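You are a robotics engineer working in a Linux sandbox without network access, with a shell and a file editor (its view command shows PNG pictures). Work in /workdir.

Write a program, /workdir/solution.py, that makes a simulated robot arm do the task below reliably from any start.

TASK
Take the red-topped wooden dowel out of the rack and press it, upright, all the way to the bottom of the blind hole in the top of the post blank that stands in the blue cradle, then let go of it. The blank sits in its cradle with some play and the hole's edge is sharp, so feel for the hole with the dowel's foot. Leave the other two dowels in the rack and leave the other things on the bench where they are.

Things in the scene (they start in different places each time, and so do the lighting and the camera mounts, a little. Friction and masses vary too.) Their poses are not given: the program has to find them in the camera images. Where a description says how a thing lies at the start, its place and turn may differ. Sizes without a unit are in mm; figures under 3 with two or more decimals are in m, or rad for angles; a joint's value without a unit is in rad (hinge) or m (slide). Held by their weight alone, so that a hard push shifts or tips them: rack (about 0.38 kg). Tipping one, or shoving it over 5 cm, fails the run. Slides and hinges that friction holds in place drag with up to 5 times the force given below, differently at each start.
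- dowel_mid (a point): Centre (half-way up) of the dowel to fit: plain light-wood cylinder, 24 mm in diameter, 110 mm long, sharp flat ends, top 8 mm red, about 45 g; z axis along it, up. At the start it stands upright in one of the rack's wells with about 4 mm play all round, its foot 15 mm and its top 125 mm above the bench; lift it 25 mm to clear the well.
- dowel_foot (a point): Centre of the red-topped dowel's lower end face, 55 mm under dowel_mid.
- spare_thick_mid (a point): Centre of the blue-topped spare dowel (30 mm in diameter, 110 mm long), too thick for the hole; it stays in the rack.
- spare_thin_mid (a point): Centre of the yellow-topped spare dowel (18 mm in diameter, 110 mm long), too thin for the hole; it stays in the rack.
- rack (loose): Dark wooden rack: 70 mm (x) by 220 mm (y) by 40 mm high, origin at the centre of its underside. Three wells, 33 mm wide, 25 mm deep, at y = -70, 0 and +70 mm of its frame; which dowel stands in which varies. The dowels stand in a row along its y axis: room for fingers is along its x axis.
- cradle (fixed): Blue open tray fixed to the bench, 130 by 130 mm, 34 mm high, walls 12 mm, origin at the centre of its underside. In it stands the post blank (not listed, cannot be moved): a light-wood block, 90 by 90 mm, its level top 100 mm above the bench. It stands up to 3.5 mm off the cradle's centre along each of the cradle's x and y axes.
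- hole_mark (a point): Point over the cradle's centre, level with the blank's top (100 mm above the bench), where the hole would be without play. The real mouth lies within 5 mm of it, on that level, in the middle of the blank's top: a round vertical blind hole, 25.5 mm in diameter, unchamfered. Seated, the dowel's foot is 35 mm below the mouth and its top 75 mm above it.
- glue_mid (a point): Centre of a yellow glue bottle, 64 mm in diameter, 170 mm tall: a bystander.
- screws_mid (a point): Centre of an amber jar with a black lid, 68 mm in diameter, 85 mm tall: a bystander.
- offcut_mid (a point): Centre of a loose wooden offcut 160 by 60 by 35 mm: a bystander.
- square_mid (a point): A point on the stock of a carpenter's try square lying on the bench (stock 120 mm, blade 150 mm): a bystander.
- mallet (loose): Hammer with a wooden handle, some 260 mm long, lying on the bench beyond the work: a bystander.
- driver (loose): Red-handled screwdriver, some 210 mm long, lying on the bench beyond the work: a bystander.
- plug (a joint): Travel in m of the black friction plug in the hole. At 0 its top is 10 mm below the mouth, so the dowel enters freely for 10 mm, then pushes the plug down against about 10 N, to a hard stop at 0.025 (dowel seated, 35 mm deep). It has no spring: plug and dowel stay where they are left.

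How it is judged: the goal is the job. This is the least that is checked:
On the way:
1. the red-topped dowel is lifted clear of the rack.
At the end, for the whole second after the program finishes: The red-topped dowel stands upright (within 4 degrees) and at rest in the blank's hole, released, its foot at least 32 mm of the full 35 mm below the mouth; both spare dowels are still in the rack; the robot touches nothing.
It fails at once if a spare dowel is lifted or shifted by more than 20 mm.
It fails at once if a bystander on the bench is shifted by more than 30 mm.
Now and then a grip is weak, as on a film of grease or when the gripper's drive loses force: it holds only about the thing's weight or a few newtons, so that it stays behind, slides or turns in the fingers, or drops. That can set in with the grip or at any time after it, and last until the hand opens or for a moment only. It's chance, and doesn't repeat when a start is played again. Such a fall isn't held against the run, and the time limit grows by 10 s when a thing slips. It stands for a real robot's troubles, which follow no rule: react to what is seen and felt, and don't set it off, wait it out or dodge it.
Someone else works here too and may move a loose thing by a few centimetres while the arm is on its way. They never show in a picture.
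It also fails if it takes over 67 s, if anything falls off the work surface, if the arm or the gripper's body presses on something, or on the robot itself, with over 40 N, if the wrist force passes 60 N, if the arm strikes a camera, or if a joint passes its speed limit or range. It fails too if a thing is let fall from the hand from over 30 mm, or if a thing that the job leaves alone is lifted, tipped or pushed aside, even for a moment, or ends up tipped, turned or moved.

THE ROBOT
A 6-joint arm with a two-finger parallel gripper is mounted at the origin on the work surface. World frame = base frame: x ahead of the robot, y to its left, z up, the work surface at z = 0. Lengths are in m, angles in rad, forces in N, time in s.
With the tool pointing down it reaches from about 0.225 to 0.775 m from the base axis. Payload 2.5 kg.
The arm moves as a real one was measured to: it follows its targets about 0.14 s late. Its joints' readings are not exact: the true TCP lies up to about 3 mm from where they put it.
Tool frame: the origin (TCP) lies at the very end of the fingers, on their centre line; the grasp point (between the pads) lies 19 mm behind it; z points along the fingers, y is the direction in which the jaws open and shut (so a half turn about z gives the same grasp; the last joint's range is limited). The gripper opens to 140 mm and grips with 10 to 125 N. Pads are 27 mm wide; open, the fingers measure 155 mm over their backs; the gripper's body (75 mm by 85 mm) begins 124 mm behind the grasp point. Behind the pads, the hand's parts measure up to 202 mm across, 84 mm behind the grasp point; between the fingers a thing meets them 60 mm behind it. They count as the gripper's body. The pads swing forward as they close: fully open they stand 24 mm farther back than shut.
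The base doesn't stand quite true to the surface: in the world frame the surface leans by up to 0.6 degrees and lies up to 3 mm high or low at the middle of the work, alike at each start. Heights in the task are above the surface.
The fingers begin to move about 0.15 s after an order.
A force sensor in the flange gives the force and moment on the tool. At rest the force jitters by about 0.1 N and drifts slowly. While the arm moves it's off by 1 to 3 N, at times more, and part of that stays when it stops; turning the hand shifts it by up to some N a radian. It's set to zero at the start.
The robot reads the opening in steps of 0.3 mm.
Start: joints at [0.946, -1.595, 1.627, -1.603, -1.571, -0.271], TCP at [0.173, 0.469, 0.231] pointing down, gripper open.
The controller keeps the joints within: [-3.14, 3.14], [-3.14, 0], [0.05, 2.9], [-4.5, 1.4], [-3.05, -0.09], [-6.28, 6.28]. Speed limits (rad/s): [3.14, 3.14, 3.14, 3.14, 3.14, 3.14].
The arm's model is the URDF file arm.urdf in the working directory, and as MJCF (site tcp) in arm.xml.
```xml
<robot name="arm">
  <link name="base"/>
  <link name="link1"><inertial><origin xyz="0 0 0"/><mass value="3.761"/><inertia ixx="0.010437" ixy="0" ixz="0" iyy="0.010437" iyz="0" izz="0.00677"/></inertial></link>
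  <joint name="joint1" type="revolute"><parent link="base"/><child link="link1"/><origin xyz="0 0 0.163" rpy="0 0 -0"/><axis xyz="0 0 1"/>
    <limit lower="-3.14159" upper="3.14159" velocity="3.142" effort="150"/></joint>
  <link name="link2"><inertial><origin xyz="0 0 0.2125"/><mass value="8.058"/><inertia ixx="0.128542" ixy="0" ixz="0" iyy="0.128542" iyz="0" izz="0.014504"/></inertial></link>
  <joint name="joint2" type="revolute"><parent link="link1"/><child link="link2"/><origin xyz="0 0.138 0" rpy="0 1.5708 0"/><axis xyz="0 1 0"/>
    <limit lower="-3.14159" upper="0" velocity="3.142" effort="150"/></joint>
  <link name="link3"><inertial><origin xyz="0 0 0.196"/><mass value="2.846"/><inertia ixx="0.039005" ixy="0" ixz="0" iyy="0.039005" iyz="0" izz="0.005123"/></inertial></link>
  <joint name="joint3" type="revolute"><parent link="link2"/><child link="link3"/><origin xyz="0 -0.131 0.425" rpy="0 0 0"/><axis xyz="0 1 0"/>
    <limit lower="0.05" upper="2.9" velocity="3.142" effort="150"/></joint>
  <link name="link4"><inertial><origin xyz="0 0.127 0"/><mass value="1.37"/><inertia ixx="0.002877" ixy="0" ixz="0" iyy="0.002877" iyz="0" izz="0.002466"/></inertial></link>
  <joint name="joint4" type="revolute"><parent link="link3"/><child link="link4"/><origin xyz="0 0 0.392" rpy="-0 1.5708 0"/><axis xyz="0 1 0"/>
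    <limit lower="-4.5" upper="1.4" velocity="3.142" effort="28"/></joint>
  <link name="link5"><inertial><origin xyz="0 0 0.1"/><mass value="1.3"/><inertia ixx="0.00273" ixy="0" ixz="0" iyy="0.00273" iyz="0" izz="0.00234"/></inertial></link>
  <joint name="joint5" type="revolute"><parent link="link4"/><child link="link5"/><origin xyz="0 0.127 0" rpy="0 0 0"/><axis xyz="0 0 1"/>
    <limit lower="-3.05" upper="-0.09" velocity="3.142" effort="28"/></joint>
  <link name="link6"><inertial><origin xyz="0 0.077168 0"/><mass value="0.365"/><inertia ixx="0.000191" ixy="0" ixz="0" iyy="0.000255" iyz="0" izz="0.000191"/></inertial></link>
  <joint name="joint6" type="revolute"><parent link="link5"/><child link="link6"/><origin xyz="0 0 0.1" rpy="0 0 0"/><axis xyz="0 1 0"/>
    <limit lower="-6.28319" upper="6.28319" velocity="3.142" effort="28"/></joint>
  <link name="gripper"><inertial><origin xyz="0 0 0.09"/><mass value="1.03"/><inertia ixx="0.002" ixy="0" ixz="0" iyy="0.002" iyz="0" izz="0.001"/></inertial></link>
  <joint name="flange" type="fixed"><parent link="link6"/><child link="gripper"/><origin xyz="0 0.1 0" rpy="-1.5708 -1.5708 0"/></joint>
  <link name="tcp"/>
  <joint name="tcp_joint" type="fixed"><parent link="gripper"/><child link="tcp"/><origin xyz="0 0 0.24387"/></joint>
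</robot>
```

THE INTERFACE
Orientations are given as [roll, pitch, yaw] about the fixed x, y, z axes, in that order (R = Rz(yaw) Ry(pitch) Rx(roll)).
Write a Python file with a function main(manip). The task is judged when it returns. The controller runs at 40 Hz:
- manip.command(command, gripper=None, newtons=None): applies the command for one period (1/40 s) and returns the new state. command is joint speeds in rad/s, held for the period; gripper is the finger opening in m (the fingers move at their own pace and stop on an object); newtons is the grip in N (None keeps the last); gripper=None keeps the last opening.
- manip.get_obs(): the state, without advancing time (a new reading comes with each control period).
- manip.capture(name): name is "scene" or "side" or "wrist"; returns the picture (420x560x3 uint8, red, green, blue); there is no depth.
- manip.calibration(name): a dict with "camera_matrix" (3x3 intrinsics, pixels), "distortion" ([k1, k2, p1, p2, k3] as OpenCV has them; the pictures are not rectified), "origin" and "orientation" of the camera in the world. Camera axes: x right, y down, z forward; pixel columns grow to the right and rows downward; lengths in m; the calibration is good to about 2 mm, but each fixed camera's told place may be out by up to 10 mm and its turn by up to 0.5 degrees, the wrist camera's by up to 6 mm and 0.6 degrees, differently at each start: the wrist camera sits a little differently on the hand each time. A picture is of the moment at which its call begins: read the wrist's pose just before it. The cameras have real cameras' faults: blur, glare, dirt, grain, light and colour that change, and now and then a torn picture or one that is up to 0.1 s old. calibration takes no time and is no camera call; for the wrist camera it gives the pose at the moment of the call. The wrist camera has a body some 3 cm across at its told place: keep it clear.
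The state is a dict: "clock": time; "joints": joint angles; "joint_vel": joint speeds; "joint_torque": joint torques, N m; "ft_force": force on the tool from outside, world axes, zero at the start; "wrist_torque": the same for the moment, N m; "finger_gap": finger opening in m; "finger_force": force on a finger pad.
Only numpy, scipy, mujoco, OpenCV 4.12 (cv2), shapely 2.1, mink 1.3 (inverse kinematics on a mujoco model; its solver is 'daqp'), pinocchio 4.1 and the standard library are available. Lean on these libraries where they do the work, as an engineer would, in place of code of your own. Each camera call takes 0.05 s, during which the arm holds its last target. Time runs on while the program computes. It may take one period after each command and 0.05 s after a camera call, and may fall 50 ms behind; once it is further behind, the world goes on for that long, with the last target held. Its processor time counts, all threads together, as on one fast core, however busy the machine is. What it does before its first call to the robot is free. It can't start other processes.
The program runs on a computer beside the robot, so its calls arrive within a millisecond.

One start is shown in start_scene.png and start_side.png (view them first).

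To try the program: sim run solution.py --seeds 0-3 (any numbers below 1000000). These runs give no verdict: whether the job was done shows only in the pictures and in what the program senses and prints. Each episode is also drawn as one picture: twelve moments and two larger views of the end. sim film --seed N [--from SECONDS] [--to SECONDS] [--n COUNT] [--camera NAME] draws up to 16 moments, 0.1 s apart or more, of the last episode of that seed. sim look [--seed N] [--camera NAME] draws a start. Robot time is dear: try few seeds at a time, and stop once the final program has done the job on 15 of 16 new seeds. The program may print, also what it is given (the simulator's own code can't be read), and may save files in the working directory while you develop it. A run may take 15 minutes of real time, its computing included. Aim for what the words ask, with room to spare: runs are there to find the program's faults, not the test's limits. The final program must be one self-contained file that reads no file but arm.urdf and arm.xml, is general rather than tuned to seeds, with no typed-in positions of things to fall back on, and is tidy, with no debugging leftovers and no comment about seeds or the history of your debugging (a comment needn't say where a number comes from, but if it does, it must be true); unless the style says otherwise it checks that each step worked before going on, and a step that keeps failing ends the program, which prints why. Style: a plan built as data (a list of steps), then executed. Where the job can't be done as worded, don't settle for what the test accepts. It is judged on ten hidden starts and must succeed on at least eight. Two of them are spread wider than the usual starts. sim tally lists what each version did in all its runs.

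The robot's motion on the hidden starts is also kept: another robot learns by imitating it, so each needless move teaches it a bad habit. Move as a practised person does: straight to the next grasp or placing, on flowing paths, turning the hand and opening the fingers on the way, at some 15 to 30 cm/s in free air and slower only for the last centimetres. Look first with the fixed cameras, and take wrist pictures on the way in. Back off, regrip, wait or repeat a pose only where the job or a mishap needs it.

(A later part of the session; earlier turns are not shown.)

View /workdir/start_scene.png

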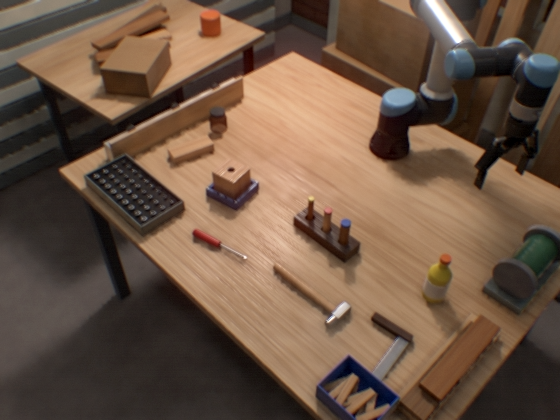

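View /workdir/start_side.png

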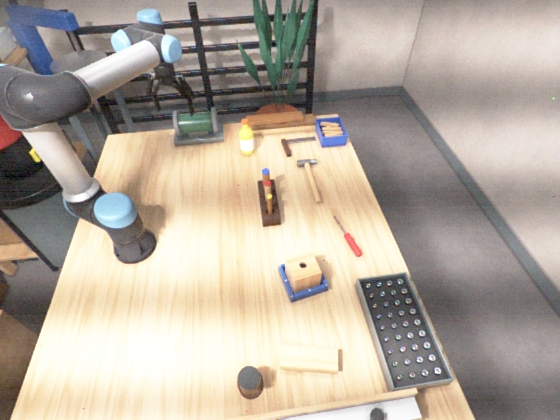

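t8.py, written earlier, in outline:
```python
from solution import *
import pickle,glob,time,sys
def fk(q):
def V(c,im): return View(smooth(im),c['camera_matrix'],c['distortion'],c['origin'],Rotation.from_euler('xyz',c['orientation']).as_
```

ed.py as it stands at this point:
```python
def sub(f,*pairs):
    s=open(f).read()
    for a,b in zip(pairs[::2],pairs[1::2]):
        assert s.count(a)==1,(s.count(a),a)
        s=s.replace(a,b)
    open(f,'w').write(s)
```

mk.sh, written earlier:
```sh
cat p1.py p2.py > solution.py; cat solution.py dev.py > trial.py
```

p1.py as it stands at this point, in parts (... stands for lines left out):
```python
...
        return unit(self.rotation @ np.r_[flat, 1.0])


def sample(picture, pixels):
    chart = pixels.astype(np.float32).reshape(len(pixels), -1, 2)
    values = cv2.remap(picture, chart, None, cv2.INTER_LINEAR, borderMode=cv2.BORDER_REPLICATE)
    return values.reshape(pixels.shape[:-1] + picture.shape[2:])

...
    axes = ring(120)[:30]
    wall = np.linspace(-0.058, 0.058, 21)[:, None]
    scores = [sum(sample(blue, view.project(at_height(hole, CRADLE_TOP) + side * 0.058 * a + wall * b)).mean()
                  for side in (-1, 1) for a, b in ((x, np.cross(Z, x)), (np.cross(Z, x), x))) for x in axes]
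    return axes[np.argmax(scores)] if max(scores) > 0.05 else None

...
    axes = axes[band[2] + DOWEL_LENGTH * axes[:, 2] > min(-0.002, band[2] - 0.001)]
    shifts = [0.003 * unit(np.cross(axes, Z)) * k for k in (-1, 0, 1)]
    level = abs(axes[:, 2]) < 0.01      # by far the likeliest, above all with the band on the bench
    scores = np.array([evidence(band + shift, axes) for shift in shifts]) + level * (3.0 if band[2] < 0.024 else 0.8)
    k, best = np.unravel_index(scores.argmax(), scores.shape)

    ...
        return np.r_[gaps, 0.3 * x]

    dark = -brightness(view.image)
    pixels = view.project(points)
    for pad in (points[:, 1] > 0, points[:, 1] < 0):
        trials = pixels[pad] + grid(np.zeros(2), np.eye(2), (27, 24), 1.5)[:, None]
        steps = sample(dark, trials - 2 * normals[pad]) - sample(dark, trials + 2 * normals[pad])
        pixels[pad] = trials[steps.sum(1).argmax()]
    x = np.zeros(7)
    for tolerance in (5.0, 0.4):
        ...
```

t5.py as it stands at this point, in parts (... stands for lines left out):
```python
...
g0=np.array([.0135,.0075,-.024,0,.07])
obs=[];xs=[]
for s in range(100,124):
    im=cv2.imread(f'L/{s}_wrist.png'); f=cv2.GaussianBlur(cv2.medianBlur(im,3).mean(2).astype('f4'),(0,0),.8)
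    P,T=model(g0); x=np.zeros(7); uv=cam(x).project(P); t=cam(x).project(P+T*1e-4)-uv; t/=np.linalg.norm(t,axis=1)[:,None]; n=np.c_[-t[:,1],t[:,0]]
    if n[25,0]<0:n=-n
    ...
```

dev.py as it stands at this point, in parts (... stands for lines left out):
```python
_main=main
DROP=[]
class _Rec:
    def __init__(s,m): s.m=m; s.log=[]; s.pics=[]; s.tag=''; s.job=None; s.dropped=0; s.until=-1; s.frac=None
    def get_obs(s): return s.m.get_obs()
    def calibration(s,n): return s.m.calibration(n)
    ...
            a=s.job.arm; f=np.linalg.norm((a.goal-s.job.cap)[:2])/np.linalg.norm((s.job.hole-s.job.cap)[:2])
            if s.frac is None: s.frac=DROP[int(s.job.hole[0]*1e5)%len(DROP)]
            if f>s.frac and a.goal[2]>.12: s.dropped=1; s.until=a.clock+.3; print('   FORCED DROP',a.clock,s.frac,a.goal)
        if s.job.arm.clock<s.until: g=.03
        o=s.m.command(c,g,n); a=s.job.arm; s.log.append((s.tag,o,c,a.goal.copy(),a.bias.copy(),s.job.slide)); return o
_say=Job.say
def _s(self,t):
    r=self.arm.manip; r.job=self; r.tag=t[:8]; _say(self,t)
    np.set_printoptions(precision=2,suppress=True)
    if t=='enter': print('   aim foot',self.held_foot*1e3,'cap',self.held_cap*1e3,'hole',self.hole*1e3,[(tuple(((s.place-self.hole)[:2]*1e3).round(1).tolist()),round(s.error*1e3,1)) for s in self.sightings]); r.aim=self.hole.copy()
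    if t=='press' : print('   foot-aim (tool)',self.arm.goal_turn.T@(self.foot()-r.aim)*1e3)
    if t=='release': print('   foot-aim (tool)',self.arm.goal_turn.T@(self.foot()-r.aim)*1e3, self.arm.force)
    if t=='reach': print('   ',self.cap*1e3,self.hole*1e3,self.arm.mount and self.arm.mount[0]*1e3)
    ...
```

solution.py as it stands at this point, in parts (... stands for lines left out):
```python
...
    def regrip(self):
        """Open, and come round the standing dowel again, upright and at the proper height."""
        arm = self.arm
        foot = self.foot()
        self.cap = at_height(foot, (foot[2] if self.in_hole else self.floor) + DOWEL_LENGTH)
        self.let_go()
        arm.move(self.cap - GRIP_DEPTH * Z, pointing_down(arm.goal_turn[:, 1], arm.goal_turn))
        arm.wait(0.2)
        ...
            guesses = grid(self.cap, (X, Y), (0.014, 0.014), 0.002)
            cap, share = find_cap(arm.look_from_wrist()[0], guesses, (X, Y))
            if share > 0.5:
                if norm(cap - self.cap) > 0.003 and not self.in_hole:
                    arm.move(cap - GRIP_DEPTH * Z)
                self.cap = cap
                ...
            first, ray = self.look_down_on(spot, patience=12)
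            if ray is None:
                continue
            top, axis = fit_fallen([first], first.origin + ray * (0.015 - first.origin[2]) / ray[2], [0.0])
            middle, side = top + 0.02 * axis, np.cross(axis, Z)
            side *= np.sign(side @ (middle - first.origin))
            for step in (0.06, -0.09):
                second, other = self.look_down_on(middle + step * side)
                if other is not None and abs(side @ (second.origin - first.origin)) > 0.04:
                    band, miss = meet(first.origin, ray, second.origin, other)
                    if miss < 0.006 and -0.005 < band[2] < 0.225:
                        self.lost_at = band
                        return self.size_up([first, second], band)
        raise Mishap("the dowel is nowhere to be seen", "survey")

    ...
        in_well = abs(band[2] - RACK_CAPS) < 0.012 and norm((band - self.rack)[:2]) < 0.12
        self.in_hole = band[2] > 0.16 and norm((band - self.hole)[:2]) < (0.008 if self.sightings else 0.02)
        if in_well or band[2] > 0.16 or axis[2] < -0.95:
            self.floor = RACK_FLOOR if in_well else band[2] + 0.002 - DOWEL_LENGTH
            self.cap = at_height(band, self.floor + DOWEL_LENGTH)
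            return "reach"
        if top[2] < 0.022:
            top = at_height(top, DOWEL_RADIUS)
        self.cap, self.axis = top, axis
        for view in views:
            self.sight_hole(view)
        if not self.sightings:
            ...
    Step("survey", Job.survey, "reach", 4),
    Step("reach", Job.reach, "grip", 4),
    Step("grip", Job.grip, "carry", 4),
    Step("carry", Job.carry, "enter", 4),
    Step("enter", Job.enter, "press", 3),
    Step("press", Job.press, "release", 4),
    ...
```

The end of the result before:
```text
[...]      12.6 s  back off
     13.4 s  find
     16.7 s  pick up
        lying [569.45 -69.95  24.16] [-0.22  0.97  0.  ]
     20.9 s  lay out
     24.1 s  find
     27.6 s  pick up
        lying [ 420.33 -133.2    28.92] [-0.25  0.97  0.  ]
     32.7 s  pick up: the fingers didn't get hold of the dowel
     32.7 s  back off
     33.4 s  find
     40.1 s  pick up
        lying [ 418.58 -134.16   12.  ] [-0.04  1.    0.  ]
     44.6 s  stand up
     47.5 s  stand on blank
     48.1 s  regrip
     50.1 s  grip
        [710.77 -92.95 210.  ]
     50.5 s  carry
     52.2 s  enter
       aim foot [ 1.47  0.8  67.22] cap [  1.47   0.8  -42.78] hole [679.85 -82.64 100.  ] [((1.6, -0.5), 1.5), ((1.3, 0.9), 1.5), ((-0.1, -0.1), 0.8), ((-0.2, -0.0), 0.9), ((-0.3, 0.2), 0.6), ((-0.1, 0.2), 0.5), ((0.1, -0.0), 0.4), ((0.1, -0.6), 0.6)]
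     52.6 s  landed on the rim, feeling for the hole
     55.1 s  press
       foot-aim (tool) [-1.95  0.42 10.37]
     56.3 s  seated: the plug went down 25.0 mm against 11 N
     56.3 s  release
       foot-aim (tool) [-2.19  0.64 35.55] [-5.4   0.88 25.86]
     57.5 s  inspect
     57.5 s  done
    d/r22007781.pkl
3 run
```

```bash
cd /workdir; python - <<'E'
import re
src=open('solution.py').read().replace("    fits = np","    print(x,misfit(x).round(1)); DBG.append((edges,moved(x).project(points)))\n    fits = np")
from t8 import *
DBG=[];exec(src)
D=pickle.load(open(sorted(glob.glob('d/s*.pkl'))[0],'rb')); c=D['wrist'][0];p,R=fk(D['obs']['joints'])
ims=[cv2.imread(f'L/109_wrist.png')[...,::-1].copy(),pickle.load(open('d/r22007781.pkl','rb'))[1][0][4]];T=[]
for im in ims:
    v=V(c,im);v=v.posed(R.T@(v.origin-p),R.T@v.rotation);mt=fit_mount(v)
    I=cv2.resize(im[...,::-1],None,fx=3,fy=3)
    for P,col in zip(DBG[-1],((0,255,0),(0,0,255))):
        for q in P: cv2.circle(I,tuple((q*3+1).astype(int)),2,col,-1)
    T.append(I[620:1100])
cv2.imwrite('m1.png',np.vstack(T))
E
```

View /workdir/m1.png

```text
[-1.1  0.5  4.8 -0.5 -4.8  9.5 -0.4] [-0.3 -0.2 -0.2 -0.2 -0.2 -0.1  0.1  0.1  0.2  0.2  0.4  0.5  0.5  0.7 -0.  -0.   0.1 -0.  -0.1 -0.   0.1  0.1 -0.   0.  -0.  -0.1 -0.1  1.1 -0.1 -0.1 -0.   0.   0.1 -0.1 -1.7 -1.6 -1.6 -1.2  1.2
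  1.1  0.6  0.4  0.4  0.2 -0.1 -0.2 -0.3 -0.6 -0.9 -1.  -1.1 -1.3 -0.9  2.7 -1.3  2.1  3.7 -0.5  3.7  3.   1.9  0.6  2.9  3.4 -1.7 -1.5  0.2  0.3  0.2  0.2  0.1  0.1  0.2 -0.1  0.1  0.   0.2  0.
  0.1 -0.1 -0.4 -0.3 -0.4 -0.3 -0.4 -0.1 -0.2 -0.2 -0.2 -0.1  0.  -0.   0.3 -0.  -0.3  0.1  1.4 -0.2 -1.4  2.8 -0.1]
[ 1.3 -2.4  3.2  0.6 -0.3 -8.3 -0.5] [-0.2 -0.2 -0.1 -0.2  0.  -0.   0.   0.1  0.1  0.2  0.2  0.  -1.2 -2.2  0.1  0.  -0.   0.1  0.1  0.1  0.1  0.1  0.1  0.2  0.1  0.1  0.2  0.2 -0.4  3.6  3.2 -2.4 -2.2 -0.1 -0.2 -0.1 -0.1  0.   0.9
  2.2  2.3  2.2 -1.4 -1.3  2.3  2.  -1.5  0.7 -2.9  2.  -3.1 -2.6  0.7  0.8  0.7  0.3  0.3  0.2  0.1  0.1 -0.1 -0.4 -0.4 -0.8 -0.8 -0.8 -0.3 -0.3 -0.5 -0.4 -0.3 -0.3  0.1  0.  -0.1  0.1  0.   0.1
  0.1 -0.6 -0.2  0.  -0.1  0.1 -0.1  0.1  0.1  0.2  0.1  0.2  0.1  0.2  0.2  0.2  0.4 -0.7  1.   0.2 -0.1 -2.5 -0.1]
```

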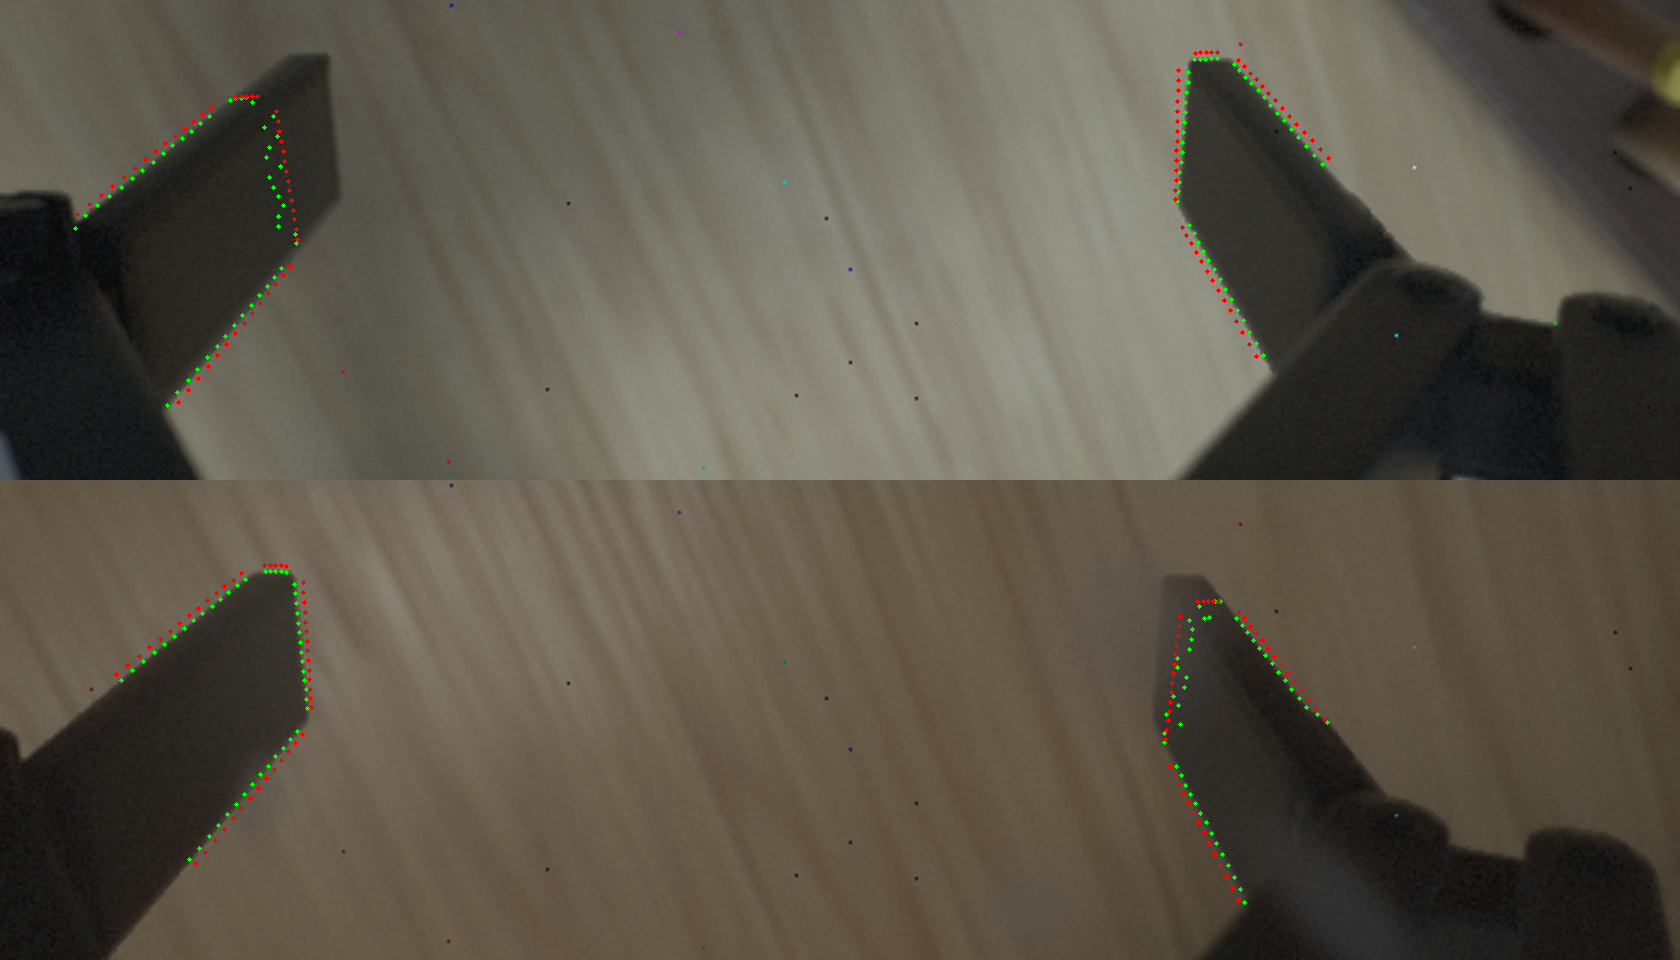

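```bash
cd /workdir; python - <<'E'
from ed import sub
sub('p1.py','''    pixels = view.project(points)
    for pad''','''    pixels = view.project(points) - PAD_BLEED * normals
    for pad''','pixels[pad] = trials[steps.sum(1).argmax()]','pixels[pad] = trials[np.sqrt(np.maximum(steps, 0)).sum(1).argmax()]',
'''        for side in (-1, 1) for a, b in''','''        for side in (-1, 1) for a, b in''','3.0 if band[2] < 0.024','3.0 if band[2] < 0.02')
sub('p2.py','''                    if miss < 0.006 and -0.005 < band[2] < 0.225:
                        self.lost_at = band
''','''                    if miss < 0.006 and -0.015 < band[2] < 0.225:
                        if band[2] < 0.034:     # lower than it could lie on anything but the bench
                            band = (first.at_height(ray, DOWEL_RADIUS) + second.at_height(other, DOWEL_RADIUS)) / 2
                        self.lost_at = band
''','first.origin + ray * (0.015 - first.origin[2]) / ray[2]','first.at_height(ray, DOWEL_RADIUS)','''        if top[2] < 0.022:
            top = at_height(top, DOWEL_RADIUS)
        self.cap, self.axis = top, axis
''','''        self.cap, self.axis = at_height(top, band[2]), axis
''','for step in (0.06, -0.09):','for step in (0.075, -0.09):')
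sub('p1.py','''

def sample(picture''','''
    def at_height(self, ray, z):
        return self.origin + ray * (z - self.origin[2]) / ray[2]


def sample(picture''')
E
sh mk.sh; python - <<'E'
from t8 import *
D=pickle.load(open(sorted(glob.glob('d/s*.pkl'))[0],'rb')); c=D['wrist'][0];p,R=fk(D['obs']['joints'])
ims=[cv2.imread(f'L/{s}_wrist.png')[...,::-1].copy() for s in range(100,124)]+[pickle.load(open(f,'rb'))[1][0][4] for f in sorted(glob.glob('d/r*.pkl'))]
for im in ims:
    v=V(c,im);v=v.posed(R.T@(v.origin-p),R.T@v.rotation);mt=fit_mount(v); print(mt and (mt.origin-v.origin)*1e3,end='')
E
sed -n '/^class Job/,/The steps after a mishap/p' p2.py
```

```text
[3.1 0.2 0.5][ 2.  -0.1  1.9][-3.   0.8 -5.4][ 1.8 -3.3 -0.6][2.2 1.6 1.2][-1.6 -4.8  1.1][-1.2 -0.7  2.2][-0.9 -2.2 -2.6][ 3.4  0.2 -3.2][-2.  -5.8  0.9][ 2.8 -0.1  3. ][ 1.  -0.4  0.6][-1.3 -3.1  1.5][-6.  -1.8 -0.5][ 1.1  0.  -3.3][-2.7  0.3 -5.8][-5.3  2.4 -1.1][-2.8 -0.3 -5.4][-1.3  1.  -2.3][ 4.9 -2.6  2.1][-1.8  2.3 -1.7][-4.1 -3.5  2.3][ 1.1 -1.3 -3.2][0.3 1.  2.5][-2.  -0.5 -4.8][ 3.9 -1.4 -0.9][-0.9 -0.5  2.9][-2.  -0.5 -4.8][-0.4 -2.5  4.3][-0.2  1.6  1.7][-4.8 -2.1 -2.6][-0.6 -2.8  1.4][0.9 1.7 1.6][ 2.7  3.9 -2.8][ 4.1 -2.3 -2.4][-1.3  5.2  4.2][-0.4 -3.4  2.6][ 2.  -1.4  1.3][-2.5  0.3  4.1][2.7 0.5 3.2][-4.2 -0.2  3.4][-1.3  5.2  4.2][2.7 0.5 3.2][-4.2 -0.2  3.4][ 2.8 -1.6  3.8][-4.2 -0.2  3.4][0.9 2.4 0.1][2.7 0.5 3.2][ 2.8 -1.6  3.8][-0.7 -0.   3. ][-2.3 -0.3  1.7][-2.3 -0.3  1.7][-4.2 -0.2  3.4][ 2.8 -1.6  3.8]class Job:
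    """What is known about the work, and the steps of the plan."""

    def __init__(self, manip):
        self.arm = Arm(manip)
        self.hole = self.cap = self.jaws = None     # in the world
        self.held_cap = self.held_foot = None       # in the tool frame, as gripped
        self.slide = 0.0                            # of the dowel out of the fingers since then
        self.sightings = []                         # of the hole
        self.width = 2 * DOWEL_RADIUS               # of the dowel between the pads
        self.rack = self.lost_at = None
        self.cradle = X                             # its x axis; looked for only when it matters
        self.floor = RACK_FLOOR                     # the height on which the dowel last stood
        self.axis, self.tried = None, []            # of a fallen dowel, top to foot; grasps tried on it
        self.carrying_on = None                     # the step to go on with after a bump with the dowel held
        self.in_hole = False
        self.plug_top = None                        # the foot's height on meeting the plug

    def say(self, text):
        print(f"{self.arm.clock:5.1f} s  {text}")

    # What the hand holds.

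    def foot(self):
        place, rotation = self.arm.pose()
        return place + rotation @ (self.held_foot + self.slide * Z)

    def over(self, spot):
        """Where the tool must be for the dowel's foot to be at `spot`."""
        return spot - self.arm.goal_turn @ (self.held_foot + self.slide * Z)

    def grip_is_weak(self):
        return self.arm.state["finger_force"] < 0.6 * GRIP_FORCE

    def holding(self):
        return -0.007 < self.arm.state["finger_gap"] - self.width < 0.004

    def close(self):
        """Close the fingers; True if they meet the dowel and hold it firmly."""
        arm = self.arm
        arm.hand = (0.0, GRIP_FORCE)
        arm.wait(1.0, lambda: arm.state["finger_force"] > 5 and arm.state["finger_gap"] < self.width + 0.0005)
        arm.wait(0.1, lambda: not self.grip_is_weak())
        return self.holding() and not self.grip_is_weak()

    def check_held(self):
        if not self.holding():
            raise Mishap("the dowel has left the fingers", "back off")

    def measure_slide(self, view):
        """Update how far the dowel has slid in the fingers."""
        guesses = grid(self.held_cap + 0.010 * Z, (Z, Y), (0.036, 0.001), 0.001)
        cap, share = find_cap(view, guesses, (Y, Z), held=True)
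        if share > 0.65:
            slide = cap[2] - self.held_cap[2]
            self.slide = slide if abs(slide) > 0.002 else 0.0

    # Where the hole is.

    def sight_hole(self, world, tool=None):
        """Look for the hole in a wrist picture; `tool` is given when the dowel is in the hand."""
        hidden = tool and held_mask(tool, self.held_cap + self.slide * Z, self.held_foot + self.slide * Z)
        place, share = find_hole(world, self.hole, 0.009 if len(self.sightings) > 1 else 0.027, hidden)
        if share > (0.36 if tool else 0.8):
            aside = norm((self.foot() - place)[:2]) if tool else 0.1
            error = norm([0.0003, 0.015 * aside, 0.004 * self.arm.speed(),
                          0.005 * max(0.55 - share, 0)])
            self.sightings.append(Sighting(world.origin, place, error))
            self.hole = self.hole_at(self.hole[2])

    def hole_at(self, height):
        """The hole's place by all sightings, given its height; stale pictures count for little."""
        if not self.sightings:
            return at_height(self.hole, height)
        cameras, places, errors = map(np.array, zip(*self.sightings))
        rays = places - cameras
        places = places + rays * ((height - places[:, 2]) / rays[:, 2])[:, None]
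        apart = np.linalg.norm(places[:, None] - places, axis=2)
        place = places[(np.log1p((apart / errors) ** 2).sum(1)).argmin()]
        for _ in range(4):
            weights = 1 / (errors ** 2 + 0.5 * ((places - place) ** 2).sum(1))
            place = weights @ places / weights.sum()
        return place

    # The steps.

    def survey(self):
        arm = self.arm
        if arm.mount is None:
            view = fit_mount(arm.look_from_wrist()[1]) or fit_mount(arm.look_from_wrist()[1])
            arm.mount = view and (view.origin, view.rotation)
        views = [arm.look("scene"), arm.look("side")]
        hole, rack = Bench.hole(views), Bench.rack(views)
        if hole is None or rack is None:
            raise Mishap("the rack or the blank can't be made out", "survey")
        self.hole = self.hole if self.sightings else hole
        self.rack, row, self.cap = rack
        self.floor = RACK_FLOOR
        self.jaws = np.cross(row, Z)

    def reach(self):
        """Fly to the standing dowel and down round it, following its cap with the wrist camera."""
        arm, seen = self.arm, []
        arm.hand = (OPENING, GRIP_FORCE)
        grasp = self.cap - GRIP_DEPTH * Z
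        level = max(self.cap[2] + 0.085, 0.21)
        route = Route([arm.goal, at_height(grasp, level), grasp], [(0.13, 0.065)], arm.goal_turn,
                      pointing_down(self.jaws, arm.goal_turn), landing=(GRIP_DEPTH + 0.03, 0.13),
                      turning=(0.0, 0.75))
        gate = route.gate = GRIP_DEPTH + 0.010
        deadline = arm.clock + route.length / FREE_SPEED + 4.0

        def watch(world, _):
            span = 0.012 if route.left < gate - 0.005 else 0.08
            cap, share = find_cap(world, grid(self.cap, (X, Y), (span, span), 0.003), (X, Y))
            if share > 0.7:
                seen.append((arm.clock, cap))
                if self.floor == RACK_FLOOR:
                    self.rack = self.rack + cap - self.cap
                self.cap = cap
                route.aim(cap - GRIP_DEPTH * Z)

        def check():
            steady = len(seen) > 1 and norm(seen[-1][1] - seen[-2][1]) < 0.004 and arm.clock - seen[-1][0] < 0.35
            if route.left > gate - 0.005:
                route.gate = 0.0 if steady and route.off_aim < 0.004 else gate
                if arm.clock > deadline:
                    raise Mishap("the wrist camera doesn't find the dowel's cap", "back off")

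        arm.follow(route, watch, lambda: 0.19 if 0.035 < route.left < 0.19 else np.inf, check)

    def grip(self):
        arm = self.arm
        firm = self.close()
        if not self.holding():
            arm.hand = (OPENING, GRIP_FORCE)
            arm.wait(0.3)
            raise Mishap("the fingers didn't close on the dowel", "back off")
        place, rotation = arm.pose()
        expected = rotation.T @ (self.cap - place)
        guesses = grid(expected, (X, Y), (0.008, 0.005), 0.001)
        cap, share = find_cap(arm.look_from_wrist()[1], guesses, (X, Y), held=True)
        self.held_cap = cap if share > 0.65 else expected
        self.held_foot = self.held_cap + DOWEL_LENGTH * Z
        self.slide, self.carrying_on = 0.0, "look for hole"
        if not firm:
            raise Mishap("the grip feels weak", "regrip")
        return "press" if self.in_hole else None

    def carry(self):
        """Lift the dowel and bring it to just above the hole, sighting its foot and the hole on the way."""
        arm, feet = self.arm, []
        start, hover = arm.goal, 0.006 * Z
        end = self.over(self.hole + hover)
        level = end[2] + 0.064
        route = Route([start, at_height(start, level), at_height(end, level), end],
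                      [(min(0.075, level - start[2] - 0.035), 0.075), (0.07, 0.03)], arm.goal_turn,
                      arm.goal_turn, landing=(0.06, 0.07), end_speed=0.012)
        route.gate = gate = 0.006
        deadline = arm.clock + route.length / FREE_SPEED + 3.5

        def watch(world, tool):
            self.measure_slide(tool)
            if route.run < 0.16 and self.foot()[2] > RACK_TOP + 0.015 and not self.slide:
                foot, share = find_foot(tool, self.held_foot)
                if share > 0.85:
                    feet.append(foot)
                    self.held_foot = np.median(feet, 0)
            if route.left < 0.16:
                self.sight_hole(world, tool)
            if route.run > route.length / 2 or self.slide:
                route.aim(self.over(self.hole + hover))

        def check():
            self.check_held()
            if (self.slide or self.grip_is_weak()) and norm((arm.goal - start)[:2]) < 0.004:
                raise Mishap("the grip is giving way", "put back")
            route.gate = 0.0 if self.sightings and route.off_aim < 0.0005 else gate
            if arm.clock > deadline and not self.sightings:
                raise Mishap("the wrist camera doesn't find the hole", "look for hole")

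        arm.follow(route, watch, lambda: 0.13 if route.left < 0.12 or 0.05 < route.run < 0.15 else 0.3, check)

    def look_for_hole(self):
        """Rise and step back so that the dowel hides none of the hole, then come in again."""
        arm = self.arm
        arm.move(self.over(self.hole + 0.06 * Z - 0.03 * arm.goal_turn[:, 0]))
        arm.wait(0.3)
        for _ in range(3):
            self.sight_hole(*arm.look_from_wrist())
        if not self.sightings:
            raise Mishap("the hole can't be seen", "look for hole")
        end = self.over(self.hole + 0.006 * Z)
        arm.follow(Route([arm.goal, end + 0.03 * Z, end], [(0.03, 0.02)], arm.goal_turn, arm.goal_turn))

    def depth(self):
        return self.hole[2] - self.foot()[2]

    def watch_slide(self, looked):
        """Look at the held dowel now and then; returns when that was last done."""
        self.check_held()
        if self.arm.clock - looked < 0.35:
            return looked
        before = self.slide
        self.measure_slide(self.arm.look_from_wrist()[1])
        if self.slide > before + 0.001 and self.plug_top is not None:
            self.plug_top -= self.slide - before        # it can only have slid out before it met the plug
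        if self.slide < before - 0.001:
            self.in_hole = self.in_hole or self.depth() > PLUG_DEPTH / 2
            raise Mishap("the dowel slides in the fingers", "regrip" if self.in_hole else "stand on blank")
        return self.arm.clock

    def enter(self):
        """Lower the foot into the hole as far as the plug; if it lands on the rim, feel for the hole."""
        arm = self.arm
        arm.tare()
        looked, deadline = arm.clock, arm.clock + 16.0
        while not (arm.force[2] > 3.0 and self.depth() > PLUG_DEPTH / 2):
            if arm.force[2] > 3.0 and self.depth() < PLUG_DEPTH / 2 and not self.in_hole:
                self.feel_for_hole()
            elif self.depth() > PLUG_DEPTH + 0.012 or arm.clock > deadline:
                raise Mishap("the foot meets no plug", "stand on blank")
            depth = self.depth()
            arm.lean(TOUCH_FORCE, 0.025, arm.give(), 0.5 if depth > 0.004 else 1.0, max(-depth - 0.003, 0.0))
            looked = self.watch_slide(looked)
        self.in_hole = True
        self.plug_top = self.foot()[2]

    def feel_for_hole(self):
        """Slide the lightly pressed foot along a widening spiral until it sinks in."""
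        arm = self.arm
        self.say("landed on the rim, feeling for the hole")
        self.hole = self.hole_at(self.foot()[2])
        centre, angle, looked = self.over(self.hole), 0.0, arm.clock
        pitch, pace, walled = 0.001 / (2 * np.pi), 0.007, 0
        while self.depth() < 0.0012:
            radius = pitch * angle
            if walled > 40:         # held from all sides: this is the plug, and the foot is in already
                self.hole = self.hole + PLUG_DEPTH * Z
                break
            if radius > 0.0048:
                raise Mishap("the foot doesn't find the hole", "stand on blank")
            spot = centre + radius * (np.cos(angle) * X + np.sin(angle) * Y)
            step = at_height(spot - arm.goal, 0.0)
            if norm(arm.force[:2]) > 5.0:
                arm.lean(SEARCH_FORCE, 0.01, arm.give())
                angle, walled = angle + 0.15, walled + 1
            elif arm.force[2] < 0.35 * SEARCH_FORCE:
                arm.lean(1.5 * SEARCH_FORCE, 0.01, arm.give())
            else:
                arm.lean(SEARCH_FORCE, 0.01, unit(step) * min(norm(step), 1.2 * pace * DT))
                if norm(step) < 2 * pace * DT:
                    angle += pace * DT / max(radius, 0.0005)
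            if arm.clock - looked > 0.7:
                looked = self.watch_slide(looked)
        self.in_hole = True

    def press(self):
        """Push the plug down to its stop."""
        arm = self.arm
        if self.plug_top is None:
            self.plug_top = self.hole[2] - PLUG_DEPTH
        arm.hand = (0.0, FIRM_GRIP)
        stroke = HOLE_DEPTH - PLUG_DEPTH
        looked, deadline = arm.clock - 0.2, arm.clock + 20.0
        drags, heights = [], deque(maxlen=8)
        while True:
            travel = self.plug_top - self.foot()[2]
            sliding = 0.003 < travel < stroke - 0.005
            if sliding:
                drags.append(arm.force[2])
            elif travel > stroke - 0.002 and drags and arm.force[2] > np.median(drags) + 10.0:
                break
            arm.lean(PRESS_FORCE, 0.03, arm.give(), caution=0.3 if sliding else 1.0)
            heights.append(travel if arm.force[2] > PRESS_FORCE - 3.0 else np.nan)
            if len(heights) == heights.maxlen and np.ptp(heights) < 0.00012:
                if travel > stroke - 0.002:
                    break
                if np.ptp(heights) < 0.00003 and arm.force[2] > PRESS_FORCE - 1.0:
                    arm.send(at_height(arm.goal, arm.pose()[0][2] + 0.001))
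                    if travel > 0.003:
                        raise Mishap("the dowel sticks short of the bottom", "regrip")
                    self.hole, self.in_hole, self.plug_top = self.hole_at(self.foot()[2]), False, None
                    arm.wait(0.3)
                    raise Mishap("what seemed the plug is the rim", "enter")
            if arm.clock > deadline or travel > stroke + 0.012:
                raise Mishap("the dowel meets no stop", "regrip")
            looked = self.watch_slide(looked)
        arm.send(at_height(arm.goal, arm.settled_z))
        self.watch_slide(-np.inf)
        self.say(f"seated: the plug went down {travel * 1e3:.1f} mm against {np.median(drags or [0]):.0f} N")

    def let_go(self):
        """Take the load off and open the fingers."""
        arm = self.arm
        arm.hand = (min(self.width + 0.04, 2 * PAD_INNER), GRIP_FORCE)
        start, unloaded = arm.goal, arm.pose()[0]
        for share in np.linspace(0, 1, 5)[1:]:
            arm.send(at_height(start, start[2] + share * (unloaded[2] - start[2])))
        arm.wait(0.8, lambda: arm.state["finger_gap"] > self.width + 0.012)
        if self.holding():
            raise Mishap("the fingers don't open", "release")
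        self.width = 2 * DOWEL_RADIUS

    def release(self):
        arm = self.arm
        self.cap = self.foot() + DOWEL_LENGTH * Z
        self.let_go()
        arm.move(at_height(arm.goal, self.cap[2] + 0.035))
        arm.wait(0.15)

    def inspect(self):
        """Check that the dowel stayed where it was pressed to."""
        for _ in range(3):
            world, _ = self.arm.look_from_wrist()
            cap, share = find_cap(world, grid(self.cap, (X, Y), (0.015, 0.015), 0.002), (X, Y))
            if share > 0.6 and norm(cap - self.cap) < 0.005:
                return
        raise Mishap("the dowel isn't seen seated", "back off")

    # The steps after a mishap.
```

```bash
cd /workdir; python - <<'E'
from ed import sub
sub('p2.py','self.width < 0.004','self.width < 0.0025',
'''            self.in_hole = self.in_hole or self.depth() > PLUG_DEPTH / 2
            raise''','''            self.in_hole, foot = self.depth() > PLUG_DEPTH / 2, self.foot()[2]
            self.plug_top = max(foot, self.plug_top or foot) if self.in_hole else None
            raise''',
'''        looked, deadline = arm.clock, arm.clock + 16.0
''','''        looked, deadline, found = arm.clock, arm.clock + 18.0, False
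''','''            if arm.force[2] > 3.0 and self.depth() < PLUG_DEPTH / 2 and not self.in_hole:
                self.feel_for_hole()
''','''            if arm.force[2] > 3.0 and not found:
                self.feel_for_hole()
                found, looked = True, -np.inf
''','''                looked = self.watch_slide(looked)
        self.in_hole = True

''','''                looked = self.watch_slide(looked)

''','''        self.in_hole = True
        self.plug_top = self.foot()[2]
''','''        self.in_hole, self.plug_top = True, self.foot()[2]
        return "regrip" if self.slide > 0.015 else None
''','''        if self.plug_top is None:
            self.plug_top = self.hole[2] - PLUG_DEPTH
''','','''        self.cap = self.foot() + DOWEL_LENGTH * Z
''','''        self.floor = self.foot()[2]
        self.cap = self.foot() + DOWEL_LENGTH * Z
''','''        foot = self.foot()
        self.cap = at_height(foot, (foot[2] if self.in_hole else self.floor) + DOWEL_LENGTH)
''','''        if self.in_hole:
            self.floor = self.foot()[2]
        self.cap = at_height(self.foot(), self.floor + DOWEL_LENGTH)
''','''            self.floor = RACK_FLOOR if in_well else band[2] + 0.002 - DOWEL_LENGTH
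''','''            if not self.in_hole:
                self.floor = RACK_FLOOR if in_well else band[2] + 0.002 - DOWEL_LENGTH
            elif self.plug_top is None:
                self.floor = self.plug_top = self.hole[2] - PLUG_DEPTH
''','''        if self.in_hole:
            self.floor = self.foot()[2]
''','''        if self.in_hole:
            self.floor = self.foot()[2]
''','Job.carry, "enter", 4','Job.carry, "enter", 5',
'''                if norm(cap - self.cap) > 0.003 and not self.in_hole:''','''                if norm(cap - self.cap) > 0.002 and not self.in_hole:''')
sub('dev.py',"        if s.job.arm.clock<s.until: g=.03\n","""        if s.job.arm.clock<s.until: g=.03
        if WEAK and not s.dropped:
            if s.tag.startswith(WEAK): s.weak=1
            if s.weak and g>0: s.dropped=1
            elif s.weak: g=.0238
""","s.dropped=0;","s.dropped=0; s.weak=0;","DROP=[]\n","DROP=[]\nWEAK=''\nMISS=0\n","    if t=='press' :","    if t=='enter' and MISS and not hasattr(r,'missed'):\n        r.missed=1; self.held_foot=self.held_foot+MISS*np.array([.8,-.6,0]); self.arm.move(self.over(self.hole+.005*Z))\n    if t=='press' :")
E
sh mk.sh
sed "s/^WEAK=''/WEAK='enter'/" trial.py > w1.py; sed "s/^WEAK=''/WEAK='enter'/; s/^MISS=0/MISS=.002/" trial.py > w2.py; sed "s/np.median(drags) + 10.0/np.median(drags) + 100.0/; s/^MISS=0/MISS=.0035/" trial.py > w3.py
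for a in "w1.py --seeds 22" "w2.py --seeds 23" "w3.py --seeds 24-25"; do sim run $a | grep -v -e drawn -e 'aim foot'; done
```

```text
seed 22: ran (16.57 s)
  peaks (forces smoothed over 0.04 s; joint_speed as a share of its limit): {'wrist_N': 24.27, 'joint_speed': 0.54}
  printed:
      0.0 s  survey
      0.0 s  reach
        [466.8  303.94 125.  ] [504.88 -97.44 100.  ] [  86.6    17.11 -225.08]
      2.5 s  grip
        [467.29 291.74 125.  ]
      2.9 s  carry
      8.5 s  carry: the wrist camera doesn't find the hole
      8.5 s  look for hole
     10.3 s  enter
     11.4 s  press
       foot-aim (tool) [ 0.02 -0.02  8.49]
     11.6 s  press: the dowel slides in the fingers
     11.6 s  regrip
     12.2 s  grip
        [ 509.96 -102.49  201.67]
     12.6 s  press
       foot-aim (tool) [-0.02  0.28  8.33]
     14.0 s  seated: the plug went down 25.1 mm against 13 N
     14.0 s  release
       foot-aim (tool) [-0.63  0.27 33.48] [-4.04  1.07 25.71]
     15.2 s  inspect
     15.2 s  done
    d/r22023531.pkl
1 run
seed 23: ran (36.18 s, 0.21 s of it while the program computed)
  peaks (forces smoothed over 0.04 s; joint_speed as a share of its limit): {'wrist_N': 29.23, 'joint_speed': 0.49}
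  printed:
      0.0 s  survey
      0.0 s  reach
        [ 658.64 -118.63  125.  ] [471.34 239.51 100.  ] [  86.12   16.89 -218.1 ]
      4.3 s  grip
        [ 667.26 -124.16  125.  ]
      4.6 s  carry
      7.9 s  enter
      8.7 s  landed on the rim, feeling for the hole
     14.7 s  press
       foot-aim (tool) [ 2.61 -1.13  7.51]
     15.2 s  press: the dowel slides in the fingers
     15.2 s  regrip
     15.8 s  regrip: the dowel isn't standing between the fingers
     15.8 s  back off
     16.7 s  find
     19.6 s  pick up
        lying [485.99 332.62  12.  ] [0.25 0.97 0.  ]
     23.8 s  stand up
     26.4 s  stand on blank
     27.0 s  regrip
     29.1 s  grip
        [504.21 242.57 207.61]
     29.4 s  carry
     31.1 s  enter
     32.3 s  press
       foot-aim (tool) [-0.01  0.04 10.23]
     33.7 s  seated: the plug went down 25.1 mm against 13 N
     33.7 s  release
       foot-aim (tool) [-0.08  0.31 35.39] [-6.55 -2.12 30.67]
     34.8 s  inspect
     34.8 s  done
    d/r22031662.pkl
1 run
seed 24: ran (21.01 s, 0.21 s of it while the program computed)
  peaks (forces smoothed over 0.04 s; joint_speed as a share of its limit): {'wrist_N': 52.81, 'joint_speed': 0.22}
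  printed:
      0.0 s  survey
      0.0 s  reach
        [585.56 327.24 125.  ] [ 482.84 -104.32  100.  ] [  79.67   22.58 -225.09]
      3.1 s  grip
        [573.39 332.02 125.  ]
      3.4 s  carry
      3.6 s  carry: the grip is giving way
      3.6 s  put back
      4.3 s  regrip
      5.0 s  grip
        [574.02 332.13 125.  ]
      5.4 s  carry
      8.8 s  enter
      9.3 s  landed on the rim, feeling for the hole
     15.9 s  press
       foot-aim (tool) [ 2.9  -2.07  8.5 ]
     18.5 s  seated: the plug went down 25.8 mm against 12 N
     18.5 s  release
       foot-aim (tool) [ 2.79 -2.21 34.3 ] [-2.31  1.81 53.23]
     19.7 s  inspect
     19.7 s  done
    d/r22038917.pkl
seed 25: ran (15.22 s, 0.24 s of it while the program computed)
  peaks (forces smoothed over 0.04 s; joint_speed as a share of its limit): {'wrist_N': 53.39, 'joint_speed': 0.33}
  printed:
      0.0 s  survey
      0.0 s  reach
        [ 532.09 -135.64  125.  ] [475.39  97.7  100.  ] [  86.88   21.75 -222.27]
      4.0 s  grip
        [ 537.42 -139.34  125.  ]
      4.3 s  carry
      7.0 s  enter
      7.8 s  landed on the rim, feeling for the hole
      9.9 s  press
       foot-aim (tool) [ 0.19 -1.39 11.21]
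     12.6 s  seated: the plug went down 25.6 mm against 12 N
     12.6 s  release
       foot-aim (tool) [ 0.2  -1.64 36.87] [-2.39  0.25 53.22]
     13.8 s  inspect
     13.8 s  done
    d/r22036364.pkl
2 run
```

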